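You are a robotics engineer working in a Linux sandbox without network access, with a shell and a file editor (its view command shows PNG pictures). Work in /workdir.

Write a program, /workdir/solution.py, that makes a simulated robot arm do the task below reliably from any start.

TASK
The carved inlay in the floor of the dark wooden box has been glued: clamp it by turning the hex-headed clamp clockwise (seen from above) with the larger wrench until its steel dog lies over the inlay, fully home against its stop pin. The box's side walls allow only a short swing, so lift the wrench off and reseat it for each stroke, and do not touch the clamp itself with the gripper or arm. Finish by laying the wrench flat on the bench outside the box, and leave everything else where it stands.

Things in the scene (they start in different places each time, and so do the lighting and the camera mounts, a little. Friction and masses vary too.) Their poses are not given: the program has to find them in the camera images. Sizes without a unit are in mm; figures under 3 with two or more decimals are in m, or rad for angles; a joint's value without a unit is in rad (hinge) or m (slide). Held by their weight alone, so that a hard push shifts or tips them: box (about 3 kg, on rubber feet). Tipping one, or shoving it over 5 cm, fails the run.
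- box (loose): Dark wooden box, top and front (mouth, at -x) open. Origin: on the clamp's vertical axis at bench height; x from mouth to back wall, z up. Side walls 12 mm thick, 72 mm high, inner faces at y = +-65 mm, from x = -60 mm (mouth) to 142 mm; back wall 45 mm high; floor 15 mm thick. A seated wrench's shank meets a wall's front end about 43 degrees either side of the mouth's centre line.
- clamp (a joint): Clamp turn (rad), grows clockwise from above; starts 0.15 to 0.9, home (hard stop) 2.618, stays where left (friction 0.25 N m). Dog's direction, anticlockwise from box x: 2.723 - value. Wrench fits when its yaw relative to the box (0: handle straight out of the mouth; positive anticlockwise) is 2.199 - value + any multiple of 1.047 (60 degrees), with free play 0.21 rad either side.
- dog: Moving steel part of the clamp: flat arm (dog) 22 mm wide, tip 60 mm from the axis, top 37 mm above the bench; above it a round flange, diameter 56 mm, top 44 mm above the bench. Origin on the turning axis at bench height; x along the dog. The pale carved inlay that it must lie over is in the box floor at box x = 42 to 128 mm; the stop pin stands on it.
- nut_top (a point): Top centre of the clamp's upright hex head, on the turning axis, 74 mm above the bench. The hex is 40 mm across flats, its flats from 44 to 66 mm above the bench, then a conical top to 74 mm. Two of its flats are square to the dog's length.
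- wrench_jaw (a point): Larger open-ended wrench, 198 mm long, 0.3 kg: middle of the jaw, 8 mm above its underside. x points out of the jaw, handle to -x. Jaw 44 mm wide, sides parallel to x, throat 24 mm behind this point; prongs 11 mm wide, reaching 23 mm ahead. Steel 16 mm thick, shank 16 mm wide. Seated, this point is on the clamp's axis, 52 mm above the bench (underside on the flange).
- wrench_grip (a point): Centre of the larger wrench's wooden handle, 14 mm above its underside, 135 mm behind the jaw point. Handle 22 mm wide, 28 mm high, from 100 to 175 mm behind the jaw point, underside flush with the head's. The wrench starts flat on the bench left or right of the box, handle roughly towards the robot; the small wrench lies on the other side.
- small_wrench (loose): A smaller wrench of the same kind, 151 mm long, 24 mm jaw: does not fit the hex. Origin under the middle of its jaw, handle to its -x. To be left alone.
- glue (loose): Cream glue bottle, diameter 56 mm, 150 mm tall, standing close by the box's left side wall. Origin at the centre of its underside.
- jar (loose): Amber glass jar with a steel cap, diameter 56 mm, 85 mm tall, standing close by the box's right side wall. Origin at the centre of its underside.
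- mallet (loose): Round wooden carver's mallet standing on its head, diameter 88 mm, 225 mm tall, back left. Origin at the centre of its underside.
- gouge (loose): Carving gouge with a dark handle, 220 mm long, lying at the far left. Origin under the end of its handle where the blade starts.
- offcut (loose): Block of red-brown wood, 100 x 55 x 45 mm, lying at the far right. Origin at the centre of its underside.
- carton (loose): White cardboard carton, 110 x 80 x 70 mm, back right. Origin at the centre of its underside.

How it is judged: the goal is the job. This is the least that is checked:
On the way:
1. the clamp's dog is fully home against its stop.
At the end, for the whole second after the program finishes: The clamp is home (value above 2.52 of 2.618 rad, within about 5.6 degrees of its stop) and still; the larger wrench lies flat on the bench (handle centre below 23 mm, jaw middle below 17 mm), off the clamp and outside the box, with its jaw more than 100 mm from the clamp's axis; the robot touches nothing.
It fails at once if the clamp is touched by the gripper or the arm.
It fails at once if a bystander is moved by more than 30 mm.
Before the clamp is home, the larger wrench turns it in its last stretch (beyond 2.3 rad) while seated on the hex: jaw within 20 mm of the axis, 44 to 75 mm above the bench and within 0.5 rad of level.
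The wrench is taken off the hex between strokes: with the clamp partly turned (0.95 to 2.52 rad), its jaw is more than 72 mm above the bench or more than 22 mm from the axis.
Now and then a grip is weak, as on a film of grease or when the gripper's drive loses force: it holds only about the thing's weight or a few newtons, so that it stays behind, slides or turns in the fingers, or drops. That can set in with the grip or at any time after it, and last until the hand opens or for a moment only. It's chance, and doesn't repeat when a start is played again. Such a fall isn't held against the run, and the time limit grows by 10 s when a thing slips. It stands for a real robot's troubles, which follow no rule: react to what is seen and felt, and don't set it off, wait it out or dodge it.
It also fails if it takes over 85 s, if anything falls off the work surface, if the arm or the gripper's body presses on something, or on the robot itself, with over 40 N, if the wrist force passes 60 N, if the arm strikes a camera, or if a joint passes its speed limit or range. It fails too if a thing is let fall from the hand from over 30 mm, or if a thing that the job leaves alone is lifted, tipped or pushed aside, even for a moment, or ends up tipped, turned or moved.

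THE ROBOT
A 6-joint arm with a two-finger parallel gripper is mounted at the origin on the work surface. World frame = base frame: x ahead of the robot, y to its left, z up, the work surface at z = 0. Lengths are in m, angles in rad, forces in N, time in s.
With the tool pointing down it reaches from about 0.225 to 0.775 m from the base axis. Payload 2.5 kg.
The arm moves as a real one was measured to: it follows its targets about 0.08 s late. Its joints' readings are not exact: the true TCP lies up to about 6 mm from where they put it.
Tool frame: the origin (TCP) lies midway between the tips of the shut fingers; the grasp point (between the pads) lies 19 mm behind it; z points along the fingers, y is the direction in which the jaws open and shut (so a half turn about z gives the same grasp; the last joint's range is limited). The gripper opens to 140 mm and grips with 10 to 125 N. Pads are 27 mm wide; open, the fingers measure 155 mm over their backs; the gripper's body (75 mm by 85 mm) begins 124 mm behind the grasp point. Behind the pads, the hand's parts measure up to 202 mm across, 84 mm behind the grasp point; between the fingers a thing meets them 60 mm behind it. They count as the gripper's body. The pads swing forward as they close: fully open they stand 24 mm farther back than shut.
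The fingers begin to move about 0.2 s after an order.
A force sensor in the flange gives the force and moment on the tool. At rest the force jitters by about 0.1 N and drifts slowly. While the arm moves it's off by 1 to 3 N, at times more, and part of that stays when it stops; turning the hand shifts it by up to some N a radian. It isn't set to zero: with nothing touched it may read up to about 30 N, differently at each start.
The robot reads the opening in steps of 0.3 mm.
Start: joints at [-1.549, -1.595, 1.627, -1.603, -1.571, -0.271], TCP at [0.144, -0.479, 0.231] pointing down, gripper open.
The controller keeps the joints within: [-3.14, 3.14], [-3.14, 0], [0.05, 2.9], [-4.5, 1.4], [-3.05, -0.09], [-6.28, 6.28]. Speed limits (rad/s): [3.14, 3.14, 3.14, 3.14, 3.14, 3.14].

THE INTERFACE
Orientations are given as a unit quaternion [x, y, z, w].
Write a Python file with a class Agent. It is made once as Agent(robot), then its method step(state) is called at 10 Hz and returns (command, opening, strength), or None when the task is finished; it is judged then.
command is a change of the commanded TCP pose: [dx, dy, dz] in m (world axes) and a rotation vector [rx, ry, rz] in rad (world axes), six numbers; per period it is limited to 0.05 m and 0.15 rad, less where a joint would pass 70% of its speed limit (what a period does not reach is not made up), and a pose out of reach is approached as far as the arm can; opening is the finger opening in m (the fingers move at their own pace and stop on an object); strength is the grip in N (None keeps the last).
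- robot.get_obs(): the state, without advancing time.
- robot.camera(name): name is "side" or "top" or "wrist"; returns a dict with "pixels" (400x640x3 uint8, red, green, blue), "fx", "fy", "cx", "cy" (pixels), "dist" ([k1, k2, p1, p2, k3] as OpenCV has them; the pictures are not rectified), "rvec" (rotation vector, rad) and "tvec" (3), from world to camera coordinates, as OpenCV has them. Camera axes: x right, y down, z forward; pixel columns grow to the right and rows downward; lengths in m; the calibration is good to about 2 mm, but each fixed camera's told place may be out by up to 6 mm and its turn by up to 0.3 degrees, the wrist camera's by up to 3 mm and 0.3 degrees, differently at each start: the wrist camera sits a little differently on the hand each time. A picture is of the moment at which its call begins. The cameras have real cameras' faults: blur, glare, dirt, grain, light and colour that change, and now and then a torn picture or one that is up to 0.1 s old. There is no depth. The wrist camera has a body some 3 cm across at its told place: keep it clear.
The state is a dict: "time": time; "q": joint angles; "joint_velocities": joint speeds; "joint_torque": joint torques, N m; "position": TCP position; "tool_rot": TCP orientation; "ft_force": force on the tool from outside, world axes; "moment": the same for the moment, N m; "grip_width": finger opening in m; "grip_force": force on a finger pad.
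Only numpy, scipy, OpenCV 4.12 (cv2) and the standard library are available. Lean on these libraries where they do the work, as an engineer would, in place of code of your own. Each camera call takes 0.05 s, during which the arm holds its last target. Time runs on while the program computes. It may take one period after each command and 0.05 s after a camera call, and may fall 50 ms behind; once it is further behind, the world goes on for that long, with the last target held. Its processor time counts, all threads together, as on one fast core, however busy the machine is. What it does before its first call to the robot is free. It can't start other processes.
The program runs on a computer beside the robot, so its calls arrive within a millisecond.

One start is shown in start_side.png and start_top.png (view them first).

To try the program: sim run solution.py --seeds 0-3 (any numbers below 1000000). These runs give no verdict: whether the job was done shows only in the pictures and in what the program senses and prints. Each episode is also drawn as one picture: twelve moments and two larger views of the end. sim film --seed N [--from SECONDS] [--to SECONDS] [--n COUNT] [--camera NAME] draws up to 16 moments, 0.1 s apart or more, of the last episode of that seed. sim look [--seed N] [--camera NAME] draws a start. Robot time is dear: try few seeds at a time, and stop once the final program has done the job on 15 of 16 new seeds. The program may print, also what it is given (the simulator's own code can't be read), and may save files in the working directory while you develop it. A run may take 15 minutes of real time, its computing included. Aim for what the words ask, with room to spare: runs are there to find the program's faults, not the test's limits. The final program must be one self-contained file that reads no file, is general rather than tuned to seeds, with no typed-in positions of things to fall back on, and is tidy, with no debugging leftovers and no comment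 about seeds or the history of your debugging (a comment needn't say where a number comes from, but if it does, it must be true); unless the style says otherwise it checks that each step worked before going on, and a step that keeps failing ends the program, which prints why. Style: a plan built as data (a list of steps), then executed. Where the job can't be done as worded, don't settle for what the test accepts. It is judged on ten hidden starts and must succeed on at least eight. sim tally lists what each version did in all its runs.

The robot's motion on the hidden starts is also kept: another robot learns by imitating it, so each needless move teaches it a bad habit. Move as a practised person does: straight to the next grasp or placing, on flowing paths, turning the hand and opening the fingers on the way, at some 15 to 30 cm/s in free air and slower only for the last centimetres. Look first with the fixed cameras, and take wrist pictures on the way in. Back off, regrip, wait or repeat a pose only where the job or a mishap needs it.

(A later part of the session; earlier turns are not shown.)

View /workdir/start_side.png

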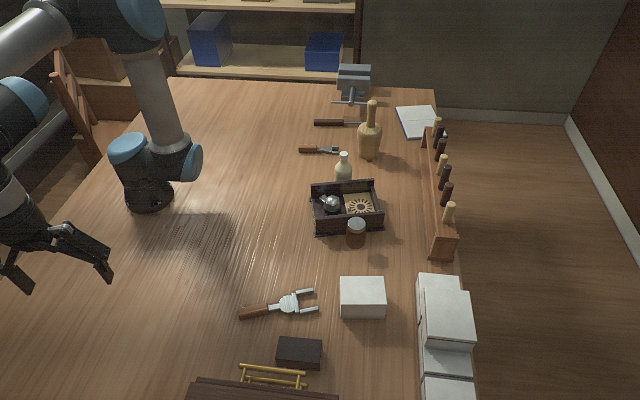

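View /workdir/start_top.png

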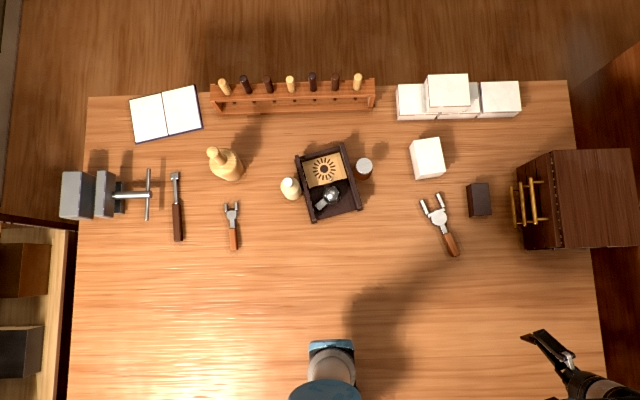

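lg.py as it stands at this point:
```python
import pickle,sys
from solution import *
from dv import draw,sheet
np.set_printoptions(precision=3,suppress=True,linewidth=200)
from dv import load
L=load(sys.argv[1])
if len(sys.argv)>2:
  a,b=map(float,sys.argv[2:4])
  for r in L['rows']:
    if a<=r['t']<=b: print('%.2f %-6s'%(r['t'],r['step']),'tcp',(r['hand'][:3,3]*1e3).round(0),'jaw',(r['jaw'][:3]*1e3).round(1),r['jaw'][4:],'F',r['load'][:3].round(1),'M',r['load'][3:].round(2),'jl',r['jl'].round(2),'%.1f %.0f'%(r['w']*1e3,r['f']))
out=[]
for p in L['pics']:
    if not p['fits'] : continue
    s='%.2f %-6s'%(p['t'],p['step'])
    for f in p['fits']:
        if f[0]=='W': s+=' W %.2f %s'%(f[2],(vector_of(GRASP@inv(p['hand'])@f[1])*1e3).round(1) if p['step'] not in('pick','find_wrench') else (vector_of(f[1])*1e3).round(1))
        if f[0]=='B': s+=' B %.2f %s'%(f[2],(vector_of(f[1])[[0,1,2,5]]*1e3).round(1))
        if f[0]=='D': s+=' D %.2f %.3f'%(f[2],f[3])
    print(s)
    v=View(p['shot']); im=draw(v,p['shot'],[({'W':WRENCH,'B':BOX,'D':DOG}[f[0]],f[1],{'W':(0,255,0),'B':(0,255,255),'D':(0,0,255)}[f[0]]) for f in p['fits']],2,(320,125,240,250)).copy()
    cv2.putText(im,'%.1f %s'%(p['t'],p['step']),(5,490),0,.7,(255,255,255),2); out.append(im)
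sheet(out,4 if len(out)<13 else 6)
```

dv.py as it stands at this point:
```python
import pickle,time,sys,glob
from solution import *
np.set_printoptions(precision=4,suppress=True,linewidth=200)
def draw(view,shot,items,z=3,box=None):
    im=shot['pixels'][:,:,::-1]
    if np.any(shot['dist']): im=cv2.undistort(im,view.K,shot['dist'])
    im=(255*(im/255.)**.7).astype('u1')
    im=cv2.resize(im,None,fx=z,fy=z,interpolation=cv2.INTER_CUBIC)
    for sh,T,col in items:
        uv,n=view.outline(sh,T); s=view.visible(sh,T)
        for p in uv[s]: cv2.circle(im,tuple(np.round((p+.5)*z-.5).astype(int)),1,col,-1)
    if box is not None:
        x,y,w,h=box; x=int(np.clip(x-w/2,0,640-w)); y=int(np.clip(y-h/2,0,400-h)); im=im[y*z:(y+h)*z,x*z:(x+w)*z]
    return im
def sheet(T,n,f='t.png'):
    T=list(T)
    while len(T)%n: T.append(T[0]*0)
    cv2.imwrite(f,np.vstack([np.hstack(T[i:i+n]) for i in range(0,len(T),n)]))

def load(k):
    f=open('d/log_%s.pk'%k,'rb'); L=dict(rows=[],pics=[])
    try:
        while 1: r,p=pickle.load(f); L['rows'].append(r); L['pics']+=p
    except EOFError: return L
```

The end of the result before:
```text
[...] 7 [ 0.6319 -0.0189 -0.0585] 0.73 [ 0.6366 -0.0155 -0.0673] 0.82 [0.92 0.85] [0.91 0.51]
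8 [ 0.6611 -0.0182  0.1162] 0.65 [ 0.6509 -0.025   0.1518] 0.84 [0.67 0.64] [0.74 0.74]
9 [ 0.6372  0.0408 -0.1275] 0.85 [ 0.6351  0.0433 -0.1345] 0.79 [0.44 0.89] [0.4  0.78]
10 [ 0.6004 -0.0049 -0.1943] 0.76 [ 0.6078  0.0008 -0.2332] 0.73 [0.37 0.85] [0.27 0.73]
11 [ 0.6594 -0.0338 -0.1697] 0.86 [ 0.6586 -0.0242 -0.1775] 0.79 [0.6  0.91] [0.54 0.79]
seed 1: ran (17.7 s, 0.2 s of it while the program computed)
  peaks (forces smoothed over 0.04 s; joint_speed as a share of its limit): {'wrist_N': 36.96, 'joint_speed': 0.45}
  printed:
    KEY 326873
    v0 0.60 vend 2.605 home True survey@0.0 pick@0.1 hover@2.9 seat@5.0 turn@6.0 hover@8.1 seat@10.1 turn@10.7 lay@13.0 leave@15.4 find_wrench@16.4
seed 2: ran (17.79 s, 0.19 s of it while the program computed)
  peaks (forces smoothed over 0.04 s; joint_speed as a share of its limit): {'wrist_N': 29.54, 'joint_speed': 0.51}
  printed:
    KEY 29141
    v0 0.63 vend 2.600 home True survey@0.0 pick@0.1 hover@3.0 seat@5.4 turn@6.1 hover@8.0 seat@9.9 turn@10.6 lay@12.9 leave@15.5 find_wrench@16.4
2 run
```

```bash
cd /workdir; python3 lg.py 326873 3 16.5 | grep -v "^[0-9.]* pick"; cat > t5.py <<'E'
from dv import *
o=pickle.load(open('d/s0.pk','rb'));v=View(o['top']);out=[]
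for g in (level((.6285,.0501,0),.2747),level((.629,.058,0),.245)):
    b=fit([v],BOX,g,(0.02, 0.02, 1e-4, 1e-4, 1e-4, 0.3),(3,2,2,2)); print(vector_of(b),v.score(BOX,b),read_clamp(v,b,0,1))
    out.append(draw(v,o['top'],[(BOX,b,(0,255,0))],8,(*v.project(apply(b,np.array([.04,0,.03]))),96,96)))
sheet(out,2,'w.png')
E
python3 t5.py
```

View /workdir/w.png

```text
3.05 hover  tcp [ 404. -294.   15.] jaw [-179.9 -299.7   13.9] [ 0.001 -0.234] F [  3.4 -12.5 -12.5] M [-0.02  0.3  -0.17] jl [0. 0. 0. 0.] 17.2 98
3.15 hover  tcp [ 403. -292.   26.] jaw [-179.8 -297.6   24.9] [ 0.001 -0.234] F [  3.8 -11.9 -11.4] M [-0.1   0.29 -0.17] jl [0. 0. 0. 0.] 17.2 98
3.25 hover  tcp [ 402. -287.   40.] jaw [-179.1 -289.6   39. ] [-0.001 -0.238] F [  4.6 -11.8 -12. ] M [-0.16  0.25 -0.18] jl [0. 0. 0. 0.] 17.2 98
3.40 hover  tcp [ 399. -275.   52.] jaw [-178.2 -275.4   50.7] [-0.001 -0.225] F [  3.4 -14.3 -11.3] M [-0.31  0.27 -0.19] jl [0. 0. 0. 0.] 17.2 98
3.50 hover  tcp [ 396. -258.   59.] jaw [-175.9 -254.1   58.4] [-0.    -0.193] F [  2.3 -12.4 -11.8] M [-0.19  0.28 -0.18] jl [0. 0. 0. 0.] 17.2 98
3.60 hover  tcp [ 393. -236.   67.] jaw [-171.6 -224.5   65.8] [ 0.    -0.136] F [  1.8 -12.7 -12.8] M [-0.05  0.32 -0.19] jl [0. 0. 0. 0.] 17.2 98
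3.70 hover  tcp [ 392. -213.   74.] jaw [-165.4 -191.9   72.8] [ 0.    -0.061] F [  0.3 -12.1 -12.7] M [-0.02  0.34 -0.17] jl [0. 0. 0. 0.] 17.2 98
3.80 hover  tcp [ 394. -189.   81.] jaw [-156.8 -158.3   79.5] [0.    0.027] F [  0.8 -11.6 -11. ] M [-0.01  0.36 -0.16] jl [0. 0. 0. 0.] 17.2 98
3.90 hover  tcp [ 400. -166.   86.] jaw [-145.8 -125.3   85.1] [0.    0.122] F [ -3.1 -10.1 -11.7] M [ 0.02  0.37 -0.18] jl [0. 0. 0. 0.] 17.2 98
4.00 hover  tcp [ 411. -145.   90.] jaw [-132.2  -94.7   89.3] [0.    0.217] F [ -3.   -9.2 -12.2] M [ 0.04  0.38 -0.17] jl [0. 0. 0. 0.] 17.2 98
4.10 hover  tcp [ 425. -125.   93.] jaw [-116.5  -68.    92.1] [0.    0.306] F [ -4.2  -8.8 -11. ] M [ 0.05  0.34 -0.16] jl [0. 0. 0. 0.] 17.2 98
4.20 hover  tcp [ 442. -107.   95.] jaw [-99.1 -45.7  93.6] [0.    0.385] F [ -5.6  -9.2 -10.6] M [ 0.04  0.33 -0.16] jl [0. 0. 0. 0.] 17.2 98
4.30 hover  tcp [461. -92.  95.] jaw [-80.2 -28.1  94.1] [0.   0.45] F [ -4.3  -9.2 -11.1] M [ 0.05  0.33 -0.16] jl [0. 0. 0. 0.] 17.2 98
4.40 hover  tcp [481. -79.  95.] jaw [-60.  -15.5  94. ] [0.    0.498] F [-5.3 -7.4 -8.9] M [ 0.03  0.29 -0.15] jl [0. 0. 0. 0.] 17.2 98
4.50 hover  tcp [500. -69.  94.] jaw [-46.   -9.4  95. ] [-0.008  0.555] F [-4.8 -7.7 -9.6] M [-0.02  0.19 -0.15] jl [0. 0. 0. 0.] 17.2 98
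4.65 hover  tcp [516. -61.  93.] jaw [-29.9  -5.   93.1] [-0.007  0.568] F [ -7.1  -8.4 -10.5] M [ 0.05  0.49 -0.14] jl [0. 0. 0. 0.] 17.2 98
4.75 hover  tcp [526. -57.  91.] jaw [-18.9  -3.3  91. ] [-0.005  0.566] F [-5.  -8.  -9.8] M [-0.04  0.22 -0.16] jl [0. 0. 0. 0.] 17.2 98
4.85 hover  tcp [533. -54.  88.] jaw [-10.9  -2.4  88.4] [-0.003  0.563] F [ -5.4  -8.7 -10. ] M [-0.05  0.23 -0.16] jl [0. 0. 0. 0.] 17.2 98
4.95 hover  tcp [538. -52.  85.] jaw [-5.9 -2.1 85.2] [-0.001  0.558] F [ -6.3  -8.5 -11.2] M [-0.05  0.25 -0.17] jl [0. 0. 0. 0.] 17.2 98
5.05 seat   tcp [539. -51.  83.] jaw [-5.6 -0.6 84.2] [-0.001  0.563] F [ -5.5  -7.5 -10.8] M [-0.02  0.24 -0.15] jl [-0.  0.  0.  0.] 17.2 98
5.20 seat   tcp [540. -51.  83.] jaw [-5.2 -0.8 83.9] [-0.001  0.569] F [ -5.3  -7.1 -10.3] M [ 0.04  0.28 -0.14] jl [-0.16  0.24  0.   -0.02] 17.2 98
5.30 seat   tcp [542. -53.  82.] jaw [-4.9 -1.  83.3] [-0.001  0.59 ] F [ -6.5  -7.1 -10.3] M [ 0.03  0.29 -0.14] jl [-0.21  0.2   0.   -0.02] 17.2 98
5.40 seat   tcp [546. -56.  81.] jaw [-4.4 -1.5 82.3] [-0.    0.62] F [ -6.7  -7.4 -10.7] M [-0.02  0.28 -0.15] jl [-0.18  0.    0.    0.  ] 17.2 98
5.50 seat   tcp [550. -59.  80.] jaw [-3.9 -1.9 81. ] [0.    0.651] F [ -6.9  -7.  -10.9] M [-0.01  0.3  -0.14] jl [-0.24  0.02 -0.    0.01] 17.2 98
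5.60 seat   tcp [553. -61.  78.] jaw [-3.4 -2.4 78.9] [0.    0.677] F [ -6.3  -5.3 -11. ] M [-0.05  0.29 -0.12] jl [-0.22 -0.13 -0.    0.05] 17.2 98
5.70 seat   tcp [555. -62.  74.] jaw [-3.3 -2.5 74.8] [0.    0.688] F [ -7.2  -6.1 -10.5] M [ 0.17  0.26 -0.04] jl [-0.08  0.75  0.    0.01] 17.2 98
5.80 seat   tcp [555. -62.  68.] jaw [-3.4 -2.4 68.8] [0.001 0.69 ] F [ -6.6  -6.7 -10.9] M [ 0.1   0.29 -0.1 ] jl [-0.21  0.49 -0.   -0.01] 17.2 98
5.90 seat   tcp [555. -62.  62.] jaw [-3.4 -2.4 62.7] [0.001 0.69 ] F [ -6.4  -5.3 -10.8] M [ 0.06  0.28 -0.1 ] jl [-0.18  0.32  0.    0.01] 17.2 98
6.00 turn   tcp [555. -62.  57.] jaw [-3.4 -2.4 57.6] [0.001 0.69 ] F [ -8.1  -6.1 -10.5] M [ 0.    0.3  -0.14] jl [-0.24  0.08  0.   -0.  ] 17.2 98
6.10 turn   tcp [554. -62.  54.] jaw [-3.2 -2.4 55. ] [0.   0.68] F [-6.3 -5.5 -6.4] M [ 0.23 -0.37  0.08] jl [0.82 1.   2.97 0.09] 17.2 98
6.20 turn   tcp [550. -58.  54.] jaw [-3.  -2.1 55.1] [-0.     0.642] F [-5.7 -3.9 -5.5] M [ 0.61 -0.47  0.24] jl [0.73 2.54 3.83 0.05] 17.2 98
6.30 turn   tcp [543. -52.  54.] jaw [-3.  -1.5 55.3] [-0.     0.575] F [-5.2 -5.6 -7.1] M [ 0.9  -0.38  0.34] jl [ 1.25  3.66  2.22 -0.01] 17.2 98
6.40 turn   tcp [534. -43.  55.] jaw [-3.2 -0.8 55.5] [-0.     0.488] F [-3.6 -5.6 -6.2] M [ 0.61 -0.38  0.33] jl [0.75 2.53 3.16 0.14] 17.2 98
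6.50 turn   tcp [526. -33.  55.] jaw [-3.1 -0.3 55.7] [-0.     0.398] F [-3.7 -9.3 -8.1] M [ 0.29 -0.39  0.26] jl [1.82 1.23 1.26 0.24] 17.2 98
6.60 turn   tcp [519. -23.  55.] jaw [-3.   0.2 56. ] [-0.     0.308] F [-1.5 -9.3 -8.9] M [ 0.2  -0.64  0.2 ] jl [3.29 0.89 0.42 0.23] 17.2 98
6.70 turn   tcp [513. -12.  55.] jaw [-2.8  0.7 56.1] [-0.001  0.218] F [ -3.3 -11.6  -7.4] M [ 0.19 -0.7   0.18] jl [2.68 0.85 1.98 0.21] 17.2 98
6.80 turn   tcp [508.  -0.  55.] jaw [-2.5  1.2 56.2] [-0.001  0.128] F [  1.1  -9.8 -10. ] M [ 0.22 -0.79  0.19] jl [4.1  0.95 0.   0.21] 17.2 98
6.90 turn   tcp [504.  12.  55.] jaw [-2.1  1.6 56.3] [-0.001  0.038] F [  2.3 -11.3  -9.4] M [ 0.26 -0.72  0.19] jl [3.83 1.14 0.   0.18] 17.2 98
7.00 turn   tcp [501.  24.  55.] jaw [-1.6  2.  56.3] [-0.001 -0.052] F [  3.2 -11.8  -8.4] M [ 0.27 -0.84  0.19] jl [3.8  1.18 0.94 0.18] 17.2 98
7.10 turn   tcp [500.  37.  55.] jaw [-1.2  2.3 56.3] [-0.001 -0.142] F [  3.3 -10.8  -7.6] M [ 0.31 -0.72  0.19] jl [2.86 1.34 1.76 0.16] 17.2 98
7.20 turn   tcp [499.  49.  56.] jaw [-0.7  2.7 56.4] [-0.001 -0.232] F [  4.2 -11.2  -9. ] M [ 0.35 -0.69  0.19] jl [3.52 1.47 0.33 0.14] 17.2 98
7.30 turn   tcp [500.  62.  56.] jaw [-0.3  3.  56.4] [-0.001 -0.322] F [  6.1 -12.8  -9.8] M [ 0.39 -0.58  0.21] jl [3.27 1.62 0.   0.14] 17.2 98
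7.40 turn   tcp [501.  74.  56.] jaw [ 0.2  3.3 56.4] [-0.    -0.412] F [  7.2 -11.8  -8.7] M [ 0.39 -0.51  0.23] jl [2.64 1.64 0.65 0.16] 17.2 98
7.50 turn   tcp [504.  86.  56.] jaw [ 0.7  3.6 56.4] [-0.    -0.496] F [  8.8 -11.6  -7.9] M [ 0.32 -0.6   0.18] jl [2.55 1.36 1.48 0.15] 17.2 98
7.60 turn   tcp [507.  95.  56.] jaw [ 1.1  3.8 56.5] [-0.001 -0.562] F [  9.8 -10.8  -9.9] M [ 0.26 -0.72  0.15] jl [3.83 1.11 0.   0.15] 17.2 98
7.70 turn   tcp [509. 101.  56.] jaw [ 1.4  3.9 56.5] [-0.    -0.607] F [ 10.2 -11.2  -8.7] M [ 0.29 -0.59  0.15] jl [2.94 1.26 0.65 0.13] 17.2 98
7.80 turn   tcp [510. 104.  56.] jaw [ 1.6  4.  56.4] [-0.    -0.636] F [  9.  -11.2  -7.8] M [ 0.26 -0.27  0.14] jl [1.15 1.14 1.59 0.14] 17.2 98
7.90 turn   tcp [512. 107.  56.] jaw [ 1.8  4.  56.4] [ 0.    -0.656] F [  9.1 -11.   -8.7] M [ 0.25 -0.11  0.13] jl [1.03 1.07 0.64 0.14] 17.2 98
8.00 turn   tcp [513. 109.  56.] jaw [ 1.9  4.  56.5] [ 0.    -0.675] F [  9.3 -10.6  -8.3] M [ 0.2  -0.08  0.13] jl [0.73 0.86 1.01 0.16] 17.2 98
8.10 hover  tcp [513. 111.  56.] jaw [ 2.   4.1 56.5] [ 0.    -0.687] F [  9.1 -10.8  -8.5] M [ 0.15 -0.09  0.07] jl [0.81 0.67 0.9  0.13] 17.2 98
8.20 hover  tcp [513. 111.  56.] jaw [ 2.1  4.1 56.6] [ 0.    -0.683] F [ 9.5 -9.  -9.2] M [ 0.32 -0.19 -0.02] jl [ 1.61  1.35  0.14 -0.05] 17.2 98
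8.30 hover  tcp [512. 107.  56.] jaw [ 2.1  4.2 56.8] [ 0.001 -0.655] F [ 8.6 -9.8 -9. ] M [ 0.07 -0.04 -0.11] jl [ 0.88  0.36  0.39 -0.01] 17.2 98
8.40 hover  tcp [509. 100.  58.] jaw [ 1.9  4.2 58.9] [ 0.002 -0.597] F [  8.9 -10.3 -11.6] M [-0.08  0.35 -0.18] jl [-0.46 -0.26 -0.    0.  ] 17.2 98
8.50 hover  tcp [506.  90.  65.] jaw [ 1.7  4.2 65.7] [ 0.002 -0.524] F [  7.5 -10.8 -12.5] M [ 0.    0.26 -0.12] jl [-0.04  0.09 -0.13  0.01] 17.2 98
8.60 hover  tcp [504.  82.  76.] jaw [ 2.   4.  76.2] [ 0.001 -0.461] F [  5.6  -9.8 -11.6] M [-0.02  0.22 -0.13] jl [ 0.05 -0.   -0.    0.02] 17.2 98
8.70 hover  tcp [503.  74.  83.] jaw [ 2.   3.5 83.4] [ 0.005 -0.411] F [  6.3 -11.3 -11.1] M [ 0.05  0.2  -0.15] jl [ 0.14  0.26 -0.   -0.03] 17.2 98
8.85 hover  tcp [502.  64.  87.] jaw [ 1.8  3.5 87. ] [ 0.005 -0.333] F [  5.4 -10.5 -10.7] M [ 0.21  0.24 -0.15] jl [-0.02  0.92  0.   -0.12] 17.2 98
8.95 hover  tcp [501.  50.  88.] jaw [ 1.5  3.1 88.6] [ 0.004 -0.235] F [  2.7 -10.6 -11.6] M [ 0.06  0.25 -0.16] jl [-0.07  0.32 -0.   -0.05] 17.2 98
9.05 hover  tcp [502.  34.  89.] jaw [ 1.   2.5 89.7] [ 0.003 -0.125] F [  3.8 -11.4 -11. ] M [-0.    0.25 -0.16] jl [-0.07  0.08 -0.   -0.02] 17.2 98
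9.15 hover  tcp [505.  19.  90.] jaw [ 0.4  1.8 90.4] [ 0.002 -0.014] F [  1.1 -11.3  -9.7] M [-0.01  0.27 -0.18] jl [-0.14  0.06  0.   -0.04] 17.2 98
9.25 hover  tcp [509.   4.  90.] jaw [-0.2  1.2 90.6] [0.002 0.097] F [  0.1 -10.5 -10. ] M [ 0.01  0.29 -0.17] jl [-0.23  0.1   0.   -0.03] 17.2 98
9.35 hover  tcp [515. -11.  90.] jaw [-0.8  0.6 90.7] [0.001 0.208] F [ -2.9 -10.5 -10.8] M [-0.01  0.3  -0.17] jl [-0.24  0.06  0.   -0.02] 17.2 98
9.45 hover  tcp [522. -24.  90.] jaw [-1.4 -0.1 90.4] [0.001 0.318] F [ -3.1  -8.2 -11.2] M [-0.    0.3  -0.17] jl [-0.27  0.06 -0.   -0.02] 17.2 98
9.55 hover  tcp [530. -36.  89.] jaw [-2.  -0.9 89.7] [0.001 0.422] F [ -3.1  -8.8 -10.2] M [-0.06  0.31 -0.15] jl [-0.29 -0.17  0.    0.02] 17.2 98
9.65 hover  tcp [537. -46.  88.] jaw [-2.6 -1.6 88.7] [0.001 0.504] F [ -5.1  -9.4 -10.5] M [-0.09  0.3  -0.16] jl [-0.26 -0.28  0.    0.03] 17.2 98
9.75 hover  tcp [542. -51.  87.] jaw [-3.  -1.9 87.5] [0.001 0.562] F [-5.7 -7.3 -9.7] M [-0.06  0.3  -0.14] jl [-0.25 -0.17  0.    0.04] 17.2 98
9.85 hover  tcp [546. -55.  85.] jaw [-3.2 -2.1 86.1] [0.001 0.6  ] F [ -6.3  -7.4 -10.5] M [-0.05  0.31 -0.14] jl [-0.31 -0.12  0.    0.03] 17.2 98
9.95 hover  tcp [548. -57.  84.] jaw [-3.3 -2.3 84.4] [0.001 0.625] F [ -6.4  -7.4 -11.3] M [-0.04  0.31 -0.15] jl [-0.29 -0.1  -0.    0.01] 17.2 98
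10.05 seat   tcp [549. -58.  82.] jaw [-4.  -1.6 83.4] [-0.001  0.647] F [ -5.6  -7.5 -10.3] M [-0.04  0.3  -0.15] jl [-0.  0.  0.  0.] 17.2 98
10.20 seat   tcp [550. -59.  81.] jaw [-3.8 -1.7 82.8] [-0.001  0.654] F [ -5.6  -7.  -10. ] M [ 0.03  0.29 -0.15] jl [ 0.04  0.28  0.   -0.04] 17.2 98
10.30 seat   tcp [552. -61.  79.] jaw [-3.4 -2.2 80. ] [-0.     0.668] F [ -6.   -8.1 -10.5] M [-0.04  0.29 -0.14] jl [ 0.03  0.   -0.    0.01] 17.2 98
10.40 seat   tcp [553. -61.  74.] jaw [-3.3 -2.4 74.7] [0.001 0.676] F [ -6.3  -7.4 -10.7] M [-0.04  0.3  -0.14] jl [ 0.01 -0.   -0.    0.01] 17.2 98
10.50 seat   tcp [553. -62.  67.] jaw [-3.4 -2.4 68.7] [0.001 0.677] F [ -5.5  -7.3 -10.7] M [-0.01  0.28 -0.14] jl [ 0.08  0.11 -0.   -0.  ] 17.2 98
10.60 seat   tcp [553. -61.  61.] jaw [-3.4 -2.4 62.7] [0.001 0.677] F [ -5.4  -7.8 -11.3] M [-0.01  0.3  -0.14] jl [ 0.01  0.1  -0.   -0.01] 17.2 98
10.70 turn   tcp [553. -61.  56.] jaw [-3.4 -2.3 57.6] [0.001 0.677] F [ -6.6  -6.8 -10.8] M [-0.01  0.31 -0.14] jl [-0.02  0.11 -0.   -0.01] 17.2 98
10.80 turn   tcp [552. -61.  54.] jaw [-3.1 -2.4 55.2] [-0.     0.667] F [-6.  -6.5 -5.9] M [-0.02 -0.48 -0.06] jl [1.53 0.06 2.94 0.08] 17.2 98
10.90 turn   tcp [549. -57.  54.] jaw [-2.9 -2.1 55.1] [-0.    0.63] F [-5.6 -5.9 -5. ] M [ 0.44 -0.48  0.16] jl [1.09 1.91 3.78 0.05] 17.2 98
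11.00 turn   tcp [542. -51.  54.] jaw [-2.9 -1.6 55.3] [-0.     0.562] F [-6.3 -6.6 -5.9] M [ 0.84 -0.42  0.31] jl [ 1.34  3.5   2.91 -0.02] 17.2 98
11.10 turn   tcp [533. -42.  54.] jaw [-3.  -0.7 55.5] [-0.     0.475] F [-5.2 -5.1 -6.2] M [ 1.11 -0.33  0.38] jl [ 1.15  4.58  2.57 -0.1 ] 17.2 98
11.20 turn   tcp [525. -32.  54.] jaw [-3.  -0.  55.8] [-0.     0.386] F [-4.3 -7.  -6.3] M [ 0.66 -0.35  0.4 ] jl [1.24 2.78 2.51 0.17] 17.2 98
11.30 turn   tcp [518. -21.  55.] jaw [-2.9  0.5 56. ] [-0.     0.296] F [-1.8 -7.6 -7.2] M [ 0.44 -0.43  0.31] jl [2.05 1.9  1.63 0.2 ] 17.2 98
11.40 turn   tcp [512. -10.  55.] jaw [-2.8  1.  56.2] [-0.001  0.206] F [ -0.3 -10.5  -9.4] M [ 0.37 -0.65  0.25] jl [3.82 1.64 0.   0.18] 17.2 98
11.50 turn   tcp [507.   2.  55.] jaw [-2.5  1.5 56.3] [-0.001  0.116] F [  0.3 -10.4  -8.4] M [ 0.37 -0.63  0.24] jl [3.49 1.62 0.41 0.17] 17.2 98
11.60 turn   tcp [504.  14.  55.] jaw [-2.   2.  56.3] [-0.001  0.026] F [  0.4 -10.1  -8.9] M [ 0.39 -0.64  0.22] jl [3.75 1.7  0.   0.14] 17.2 98
11.70 turn   tcp [501.  26.  55.] jaw [-1.6  2.4 56.4] [-0.001 -0.064] F [  2.1 -10.8  -9.4] M [ 0.39 -0.64  0.23] jl [3.76 1.69 0.   0.14] 17.2 98
11.80 turn   tcp [500.  39.  55.] jaw [-1.2  2.8 56.3] [-0.001 -0.154] F [  4.1 -10.7  -8. ] M [ 0.4  -0.54  0.21] jl [2.93 1.72 0.81 0.13] 17.2 98
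11.90 turn   tcp [499.  51.  55.] jaw [-0.7  3.2 56.4] [-0.001 -0.244] F [  4.4 -10.8  -6.2] M [ 0.42 -0.52  0.21] jl [1.87 1.8  2.65 0.12] 17.2 98
12.00 turn   tcp [500.  64.  55.] jaw [-0.2  3.6 56.4] [-0.001 -0.334] F [  7.8 -12.5  -9. ] M [ 0.43 -0.52  0.23] jl [3.29 1.87 0.   0.12] 17.2 98
12.10 turn   tcp [502.  77.  55.] jaw [ 0.3  3.8 56.5] [-0.001 -0.424] F [  9.   -9.7 -10.8] M [ 0.43 -0.5   0.25] jl [ 3.22  1.88 -0.    0.14] 17.2 98
12.20 turn   tcp [504.  88.  55.] jaw [ 0.8  4.1 56.6] [-0.001 -0.508] F [  8.5 -10.1  -7.9] M [ 0.4  -0.61  0.21] jl [3.17 1.74 0.89 0.12] 17.2 98
12.30 turn   tcp [507.  97.  55.] jaw [ 1.2  4.4 56.5] [-0.    -0.573] F [ 10.6 -10.6  -7.9] M [ 0.28 -0.62  0.16] jl [3.2  1.26 0.9  0.14] 17.2 98
12.40 turn   tcp [509. 103.  55.] jaw [ 1.5  4.5 56.5] [-0.    -0.617] F [ 10.3 -11.   -8. ] M [ 0.31 -0.47  0.16] jl [2.66 1.37 0.78 0.12] 17.2 98
12.50 turn   tcp [511. 106.  55.] jaw [ 1.7  4.5 56.5] [-0.    -0.646] F [  8.6 -10.5  -7.6] M [ 0.28 -0.21  0.14] jl [1.37 1.25 1.25 0.12] 17.2 98
12.60 turn   tcp [512. 109.  55.] jaw [ 1.9  4.5 56.5] [ 0.    -0.666] F [  8.5 -10.3  -8.1] M [ 0.26 -0.03  0.13] jl [0.93 1.18 0.7  0.12] 17.2 98
12.70 turn   tcp [513. 111.  55.] jaw [ 2.   4.6 56.5] [ 0.    -0.684] F [  8.6 -10.9  -7.8] M [0.2  0.03 0.11] jl [0.5  0.93 1.05 0.13] 17.2 98
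12.80 turn   tcp [514. 114.  55.] jaw [ 2.2  4.6 56.6] [ 0.    -0.702] F [  9.5 -10.9  -9.2] M [0.16 0.01 0.1 ] jl [1.19 0.77 0.   0.15] 17.2 98
12.90 turn   tcp [516. 116.  55.] jaw [ 2.3  4.6 56.6] [ 0.   -0.72] F [10.8 -9.6 -9.3] M [ 0.13 -0.01  0.11] jl [1.23 0.66 0.   0.17] 17.2 98
13.00 lay    tcp [517. 118.  55.] jaw [ 2.4  4.6 56.6] [ 0.    -0.738] F [ 10.3 -12.2  -8. ] M [-0.04  0.1   0.15] jl [ 0.38 -0.02  0.78  0.29] 17.2 98
13.10 lay    tcp [517. 119.  55.] jaw [ 2.4  4.6 56.5] [ 0.001 -0.744] F [  8.8 -11.   -8.2] M [-0.27  0.2   0.11] jl [ 0.07 -0.92  0.61  0.38] 17.2 98
13.20 lay    tcp [516. 116.  56.] jaw [ 2.6  4.7 56.9] [ 0.001 -0.718] F [ 9.4 -9.7 -8.7] M [ 0.06 -0.03 -0.13] jl [ 1.25  0.37  0.13 -0.03] 17.2 98
13.30 lay    tcp [512. 109.  58.] jaw [ 2.3  4.8 58.8] [ 0.002 -0.661] F [  8.8  -9.1 -12.3] M [-0.12  0.46 -0.18] jl [-0.38 -0.34 -0.45  0.01] 17.2 98
13.40 lay    tcp [509.  99.  64.] jaw [ 2.2  4.7 65.4] [ 0.002 -0.589] F [  8.7 -11.5 -12.2] M [ 0.01  0.27 -0.14] jl [ 0.33  0.18 -0.36 -0.02] 17.2 98
13.50 lay    tcp [506.  91.  75.] jaw [ 2.4  4.6 76.1] [ 0.001 -0.523] F [  6.8 -10.9 -10.6] M [-0.01  0.22 -0.12] jl [ 0.33  0.09 -0.    0.01] 17.2 98
13.60 lay    tcp [503.  83.  84.] jaw [ 1.   4.2 85.5] [-0.006 -0.474] F [  7.5 -11.6 -10.3] M [ 0.03  0.12 -0.13] jl [ 0.72  0.25  0.   -0.01] 17.2 98
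13.75 lay    tcp [495.  75.  88.] jaw [-5.9  5.1 89.6] [-0.005 -0.417] F [  9.  -10.3 -10.7] M [ 0.17  0.03 -0.14] jl [ 1.09  0.83 -0.   -0.1 ] 17.2 98
13.85 lay    tcp [481.  65.  89.] jaw [-19.5   6.7  90.9] [-0.003 -0.359] F [  7.5 -10.1 -12.4] M [ 0.05  0.06 -0.14] jl [ 1.28  0.33 -0.62 -0.04] 17.2 98
13.95 lay    tcp [460.  54.  90.] jaw [-39.4   9.   91.4] [-0.001 -0.298] F [  4.2 -10.7 -10.7] M [-0.01  0.16 -0.15] jl [ 0.56  0.1  -0.   -0.02] 17.2 98
14.05 lay    tcp [438.  44.  89.] jaw [-61.8  11.7  90.6] [-0.001 -0.243] F [  4.7 -13.1  -9. ] M [-0.04  0.19 -0.17] jl [ 0.43 -0.03  0.   -0.02] 17.2 98
14.15 lay    tcp [415.  36.  87.] jaw [-85.   14.8  88.2] [-0.    -0.202] F [  5.4 -12.2  -9.8] M [-0.07  0.22 -0.17] jl [ 0.34 -0.13  0.   -0.  ] 17.2 98
14.25 lay    tcp [393.  30.  82.] jaw [-106.7   18.1   83.1] [-0.    -0.178] F [  2.3 -13.3  -8. ] M [-0.06  0.32 -0.17] jl [-0.53 -0.1   0.83 -0.01] 17.2 98
14.35 lay    tcp [377.  28.  74.] jaw [-122.6   20.8   74.8] [ 0.    -0.171] F [  2.4 -11.8  -9.7] M [-0.02  0.38 -0.16] jl [-0.31  0.06  0.   -0.03] 17.2 98
14.45 lay    tcp [368.  27.  62.] jaw [-131.8   22.3   62.9] [-0.    -0.169] F [  1.5 -10.2 -10.5] M [-0.01  0.32 -0.16] jl [-0.07  0.12 -0.   -0.03] 17.2 98
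14.55 lay    tcp [363.  27.  47.] jaw [-136.5   23.3   47.8] [ 0.001 -0.169] F [  2.1 -11.  -11.2] M [ 0.01  0.33 -0.17] jl [-0.12  0.2  -0.   -0.05] 17.2 98
14.65 lay    tcp [362.  27.  34.] jaw [-138.    23.6   35.2] [ 0.001 -0.169] F [  2.8 -12.1 -10.9] M [ 0.    0.27 -0.17] jl [ 0.14  0.16 -0.   -0.04] 17.2 98
14.75 lay    tcp [361.  27.  26.] jaw [-138.4   23.7   26.6] [ 0.001 -0.169] F [  3.3 -11.9 -11.7] M [ 0.01  0.25 -0.17] jl [ 0.21  0.17 -0.   -0.05] 17.2 98
14.85 lay    tcp [361.  27.  20.] jaw [-138.4   23.7   20.8] [ 0.001 -0.169] F [  2.9 -11.  -10.2] M [ 0.    0.24 -0.16] jl [ 0.27  0.15  0.   -0.04] 17.2 98
14.95 lay    tcp [361.  27.  16.] jaw [-138.4   23.6   17. ] [ 0.001 -0.168] F [  2.5 -11.9 -10.8] M [-0.01  0.22 -0.17] jl [ 0.32  0.11 -0.   -0.04] 17.2 98
15.05 lay    tcp [361.  27.  13.] jaw [-138.4   23.7   14.4] [ 0.001 -0.168] F [  2.5 -11.4 -10.8] M [-0.01  0.23 -0.17] jl [ 0.28  0.12 -0.   -0.04] 17.2 98
15.15 lay    tcp [362.  27.  11.] jaw [-138.1   23.6   12.6] [ 0.    -0.168] F [  1.7 -12.6  -6.9] M [ 0.09 -0.08 -0.16] jl [ 0.49  0.49  1.94 -0.08] 17.2 98
15.25 lay    tcp [362.  27.  10.] jaw [-137.9   23.5   11.4] [-0.    -0.168] F [  2.  -11.5  -5.6] M [ 0.15 -0.26 -0.14] jl [ 0.55  0.73  3.17 -0.09] 17.2 98
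15.35 lay    tcp [363.  26.   9.] jaw [-137.1   23.    10.8] [-0.002 -0.168] F [ -4.3 -10.1  26.5] M [ 0.94  1.95 -0.09] jl [-25.65   3.91  35.29  -0.47] 17.2 102
15.45 leave  tcp [363.  26.   9.] jaw [0. 0. 0.] [0. 0.] F [  0.6 -11.6   9.8] M [ 0.37  0.29 -0.05] jl [-10.04   1.62  18.64  -0.13] 17.2 100
15.55 leave  tcp [363.  26.  10.] jaw [0. 0. 0.] [0. 0.] F [  3.7 -11.7  -5.5] M [ 0.17 -0.84 -0.19] jl [ 2.78  0.84  3.3  -0.15] 17.2 98
15.65 leave  tcp [363.  26.  10.] jaw [0. 0. 0.] [0. 0.] F [  3.8 -11.9  -5.6] M [ 0.15 -0.87 -0.2 ] jl [ 2.95  0.75  3.22 -0.16] 17.2 98
15.75 leave  tcp [363.  26.   9.] jaw [0. 0. 0.] [0. 0.] F [  2.2 -11.2  -7.6] M [ 0.    0.07 -0.16] jl [ 0.27  0.15  1.19 -0.04] 39.8 0
15.85 leave  tcp [362.  26.  10.] jaw [0. 0. 0.] [0. 0.] F [  2.2 -11.4  -7.7] M [-0.    0.07 -0.17] jl [ 0.31  0.14  1.16 -0.04] 55.0 0
15.95 leave  tcp [362.  26.  17.] jaw [0. 0. 0.] [0. 0.] F [  3.1 -12.4  -8.2] M [-0.    0.06 -0.17] jl [ 0.64  0.14  0.59 -0.05] 55.0 0
16.05 leave  tcp [363.  26.  29.] jaw [0. 0. 0.] [0. 0.] F [  2.8 -11.7  -8.6] M [-0.    0.05 -0.17] jl [ 0.87  0.14  0.22 -0.04] 55.0 0
16.15 leave  tcp [363.  26.  42.] jaw [0. 0. 0.] [0. 0.] F [  2.6 -11.6  -7.6] M [-0.    0.06 -0.18] jl [ 0.3   0.13  1.2  -0.05] 55.0 0
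16.25 leave  tcp [363.  26.  51.] jaw [0. 0. 0.] [0. 0.] F [  2.5 -11.   -7.9] M [ 0.    0.07 -0.16] jl [ 0.47  0.15  0.88 -0.04] 55.0 0
16.35 find_wrench tcp [363.  26.  56.] jaw [0. 0. 0.] [0. 0.] F [  2.4 -12.4  -7.6] M [ 0.    0.07 -0.18] jl [ 0.27  0.15  1.24 -0.06] 55.0 0
0.10 survey D 0.61 0.598
3.25 hover  W 0.83 [-0.1  2.7 -0.  -0.  -1.5 -7.9]
4.50 hover  W 0.86 [ -0.    2.1  -0.    0.  -10.4  -2.6] B 0.52 [633.8  51.7  -0.6 258.2] D 0.72 0.368
5.05 hover  W 0.87 [  0.3   2.   -0.   -0.  -12.4  -1.9] B 0.72 [635.8  51.2  -1.8 249.7] D 0.81 0.398
8.70 hover  W 0.85 [ 0.4  2.5 -0.  -0.  -8.  -9.2] B 0.71 [639.6  53.1  -1.4 246.3] D 0.82 1.523
10.05 hover  W 0.88 [ 0.2  1.8 -0.  -0.  -9.9  0.5] B 0.72 [635.8  50.8  -2.3 248.1] D 0.84 1.522
13.60 lay    W 0.82 [  0.1   2.4  -0.   -0.  -16.   -7.5] B 0.64 [640.1  53.2  -1.7 247.3] D 0.76 2.605
16.35 find_wrench W 0.87 [362.9  29.3  13.9 -12.  -23.4  81.2]
[0.6272 0.0543 0.     0.     0.     0.2416] 0.8000944256782532 (np.float64(0.49354077298743126), 0.8938730955123901)
[0.6264 0.0574 0.     0.     0.     0.2341] 0.8473286032676697 (np.float64(0.43711952765806705), 0.8871700763702393)
```

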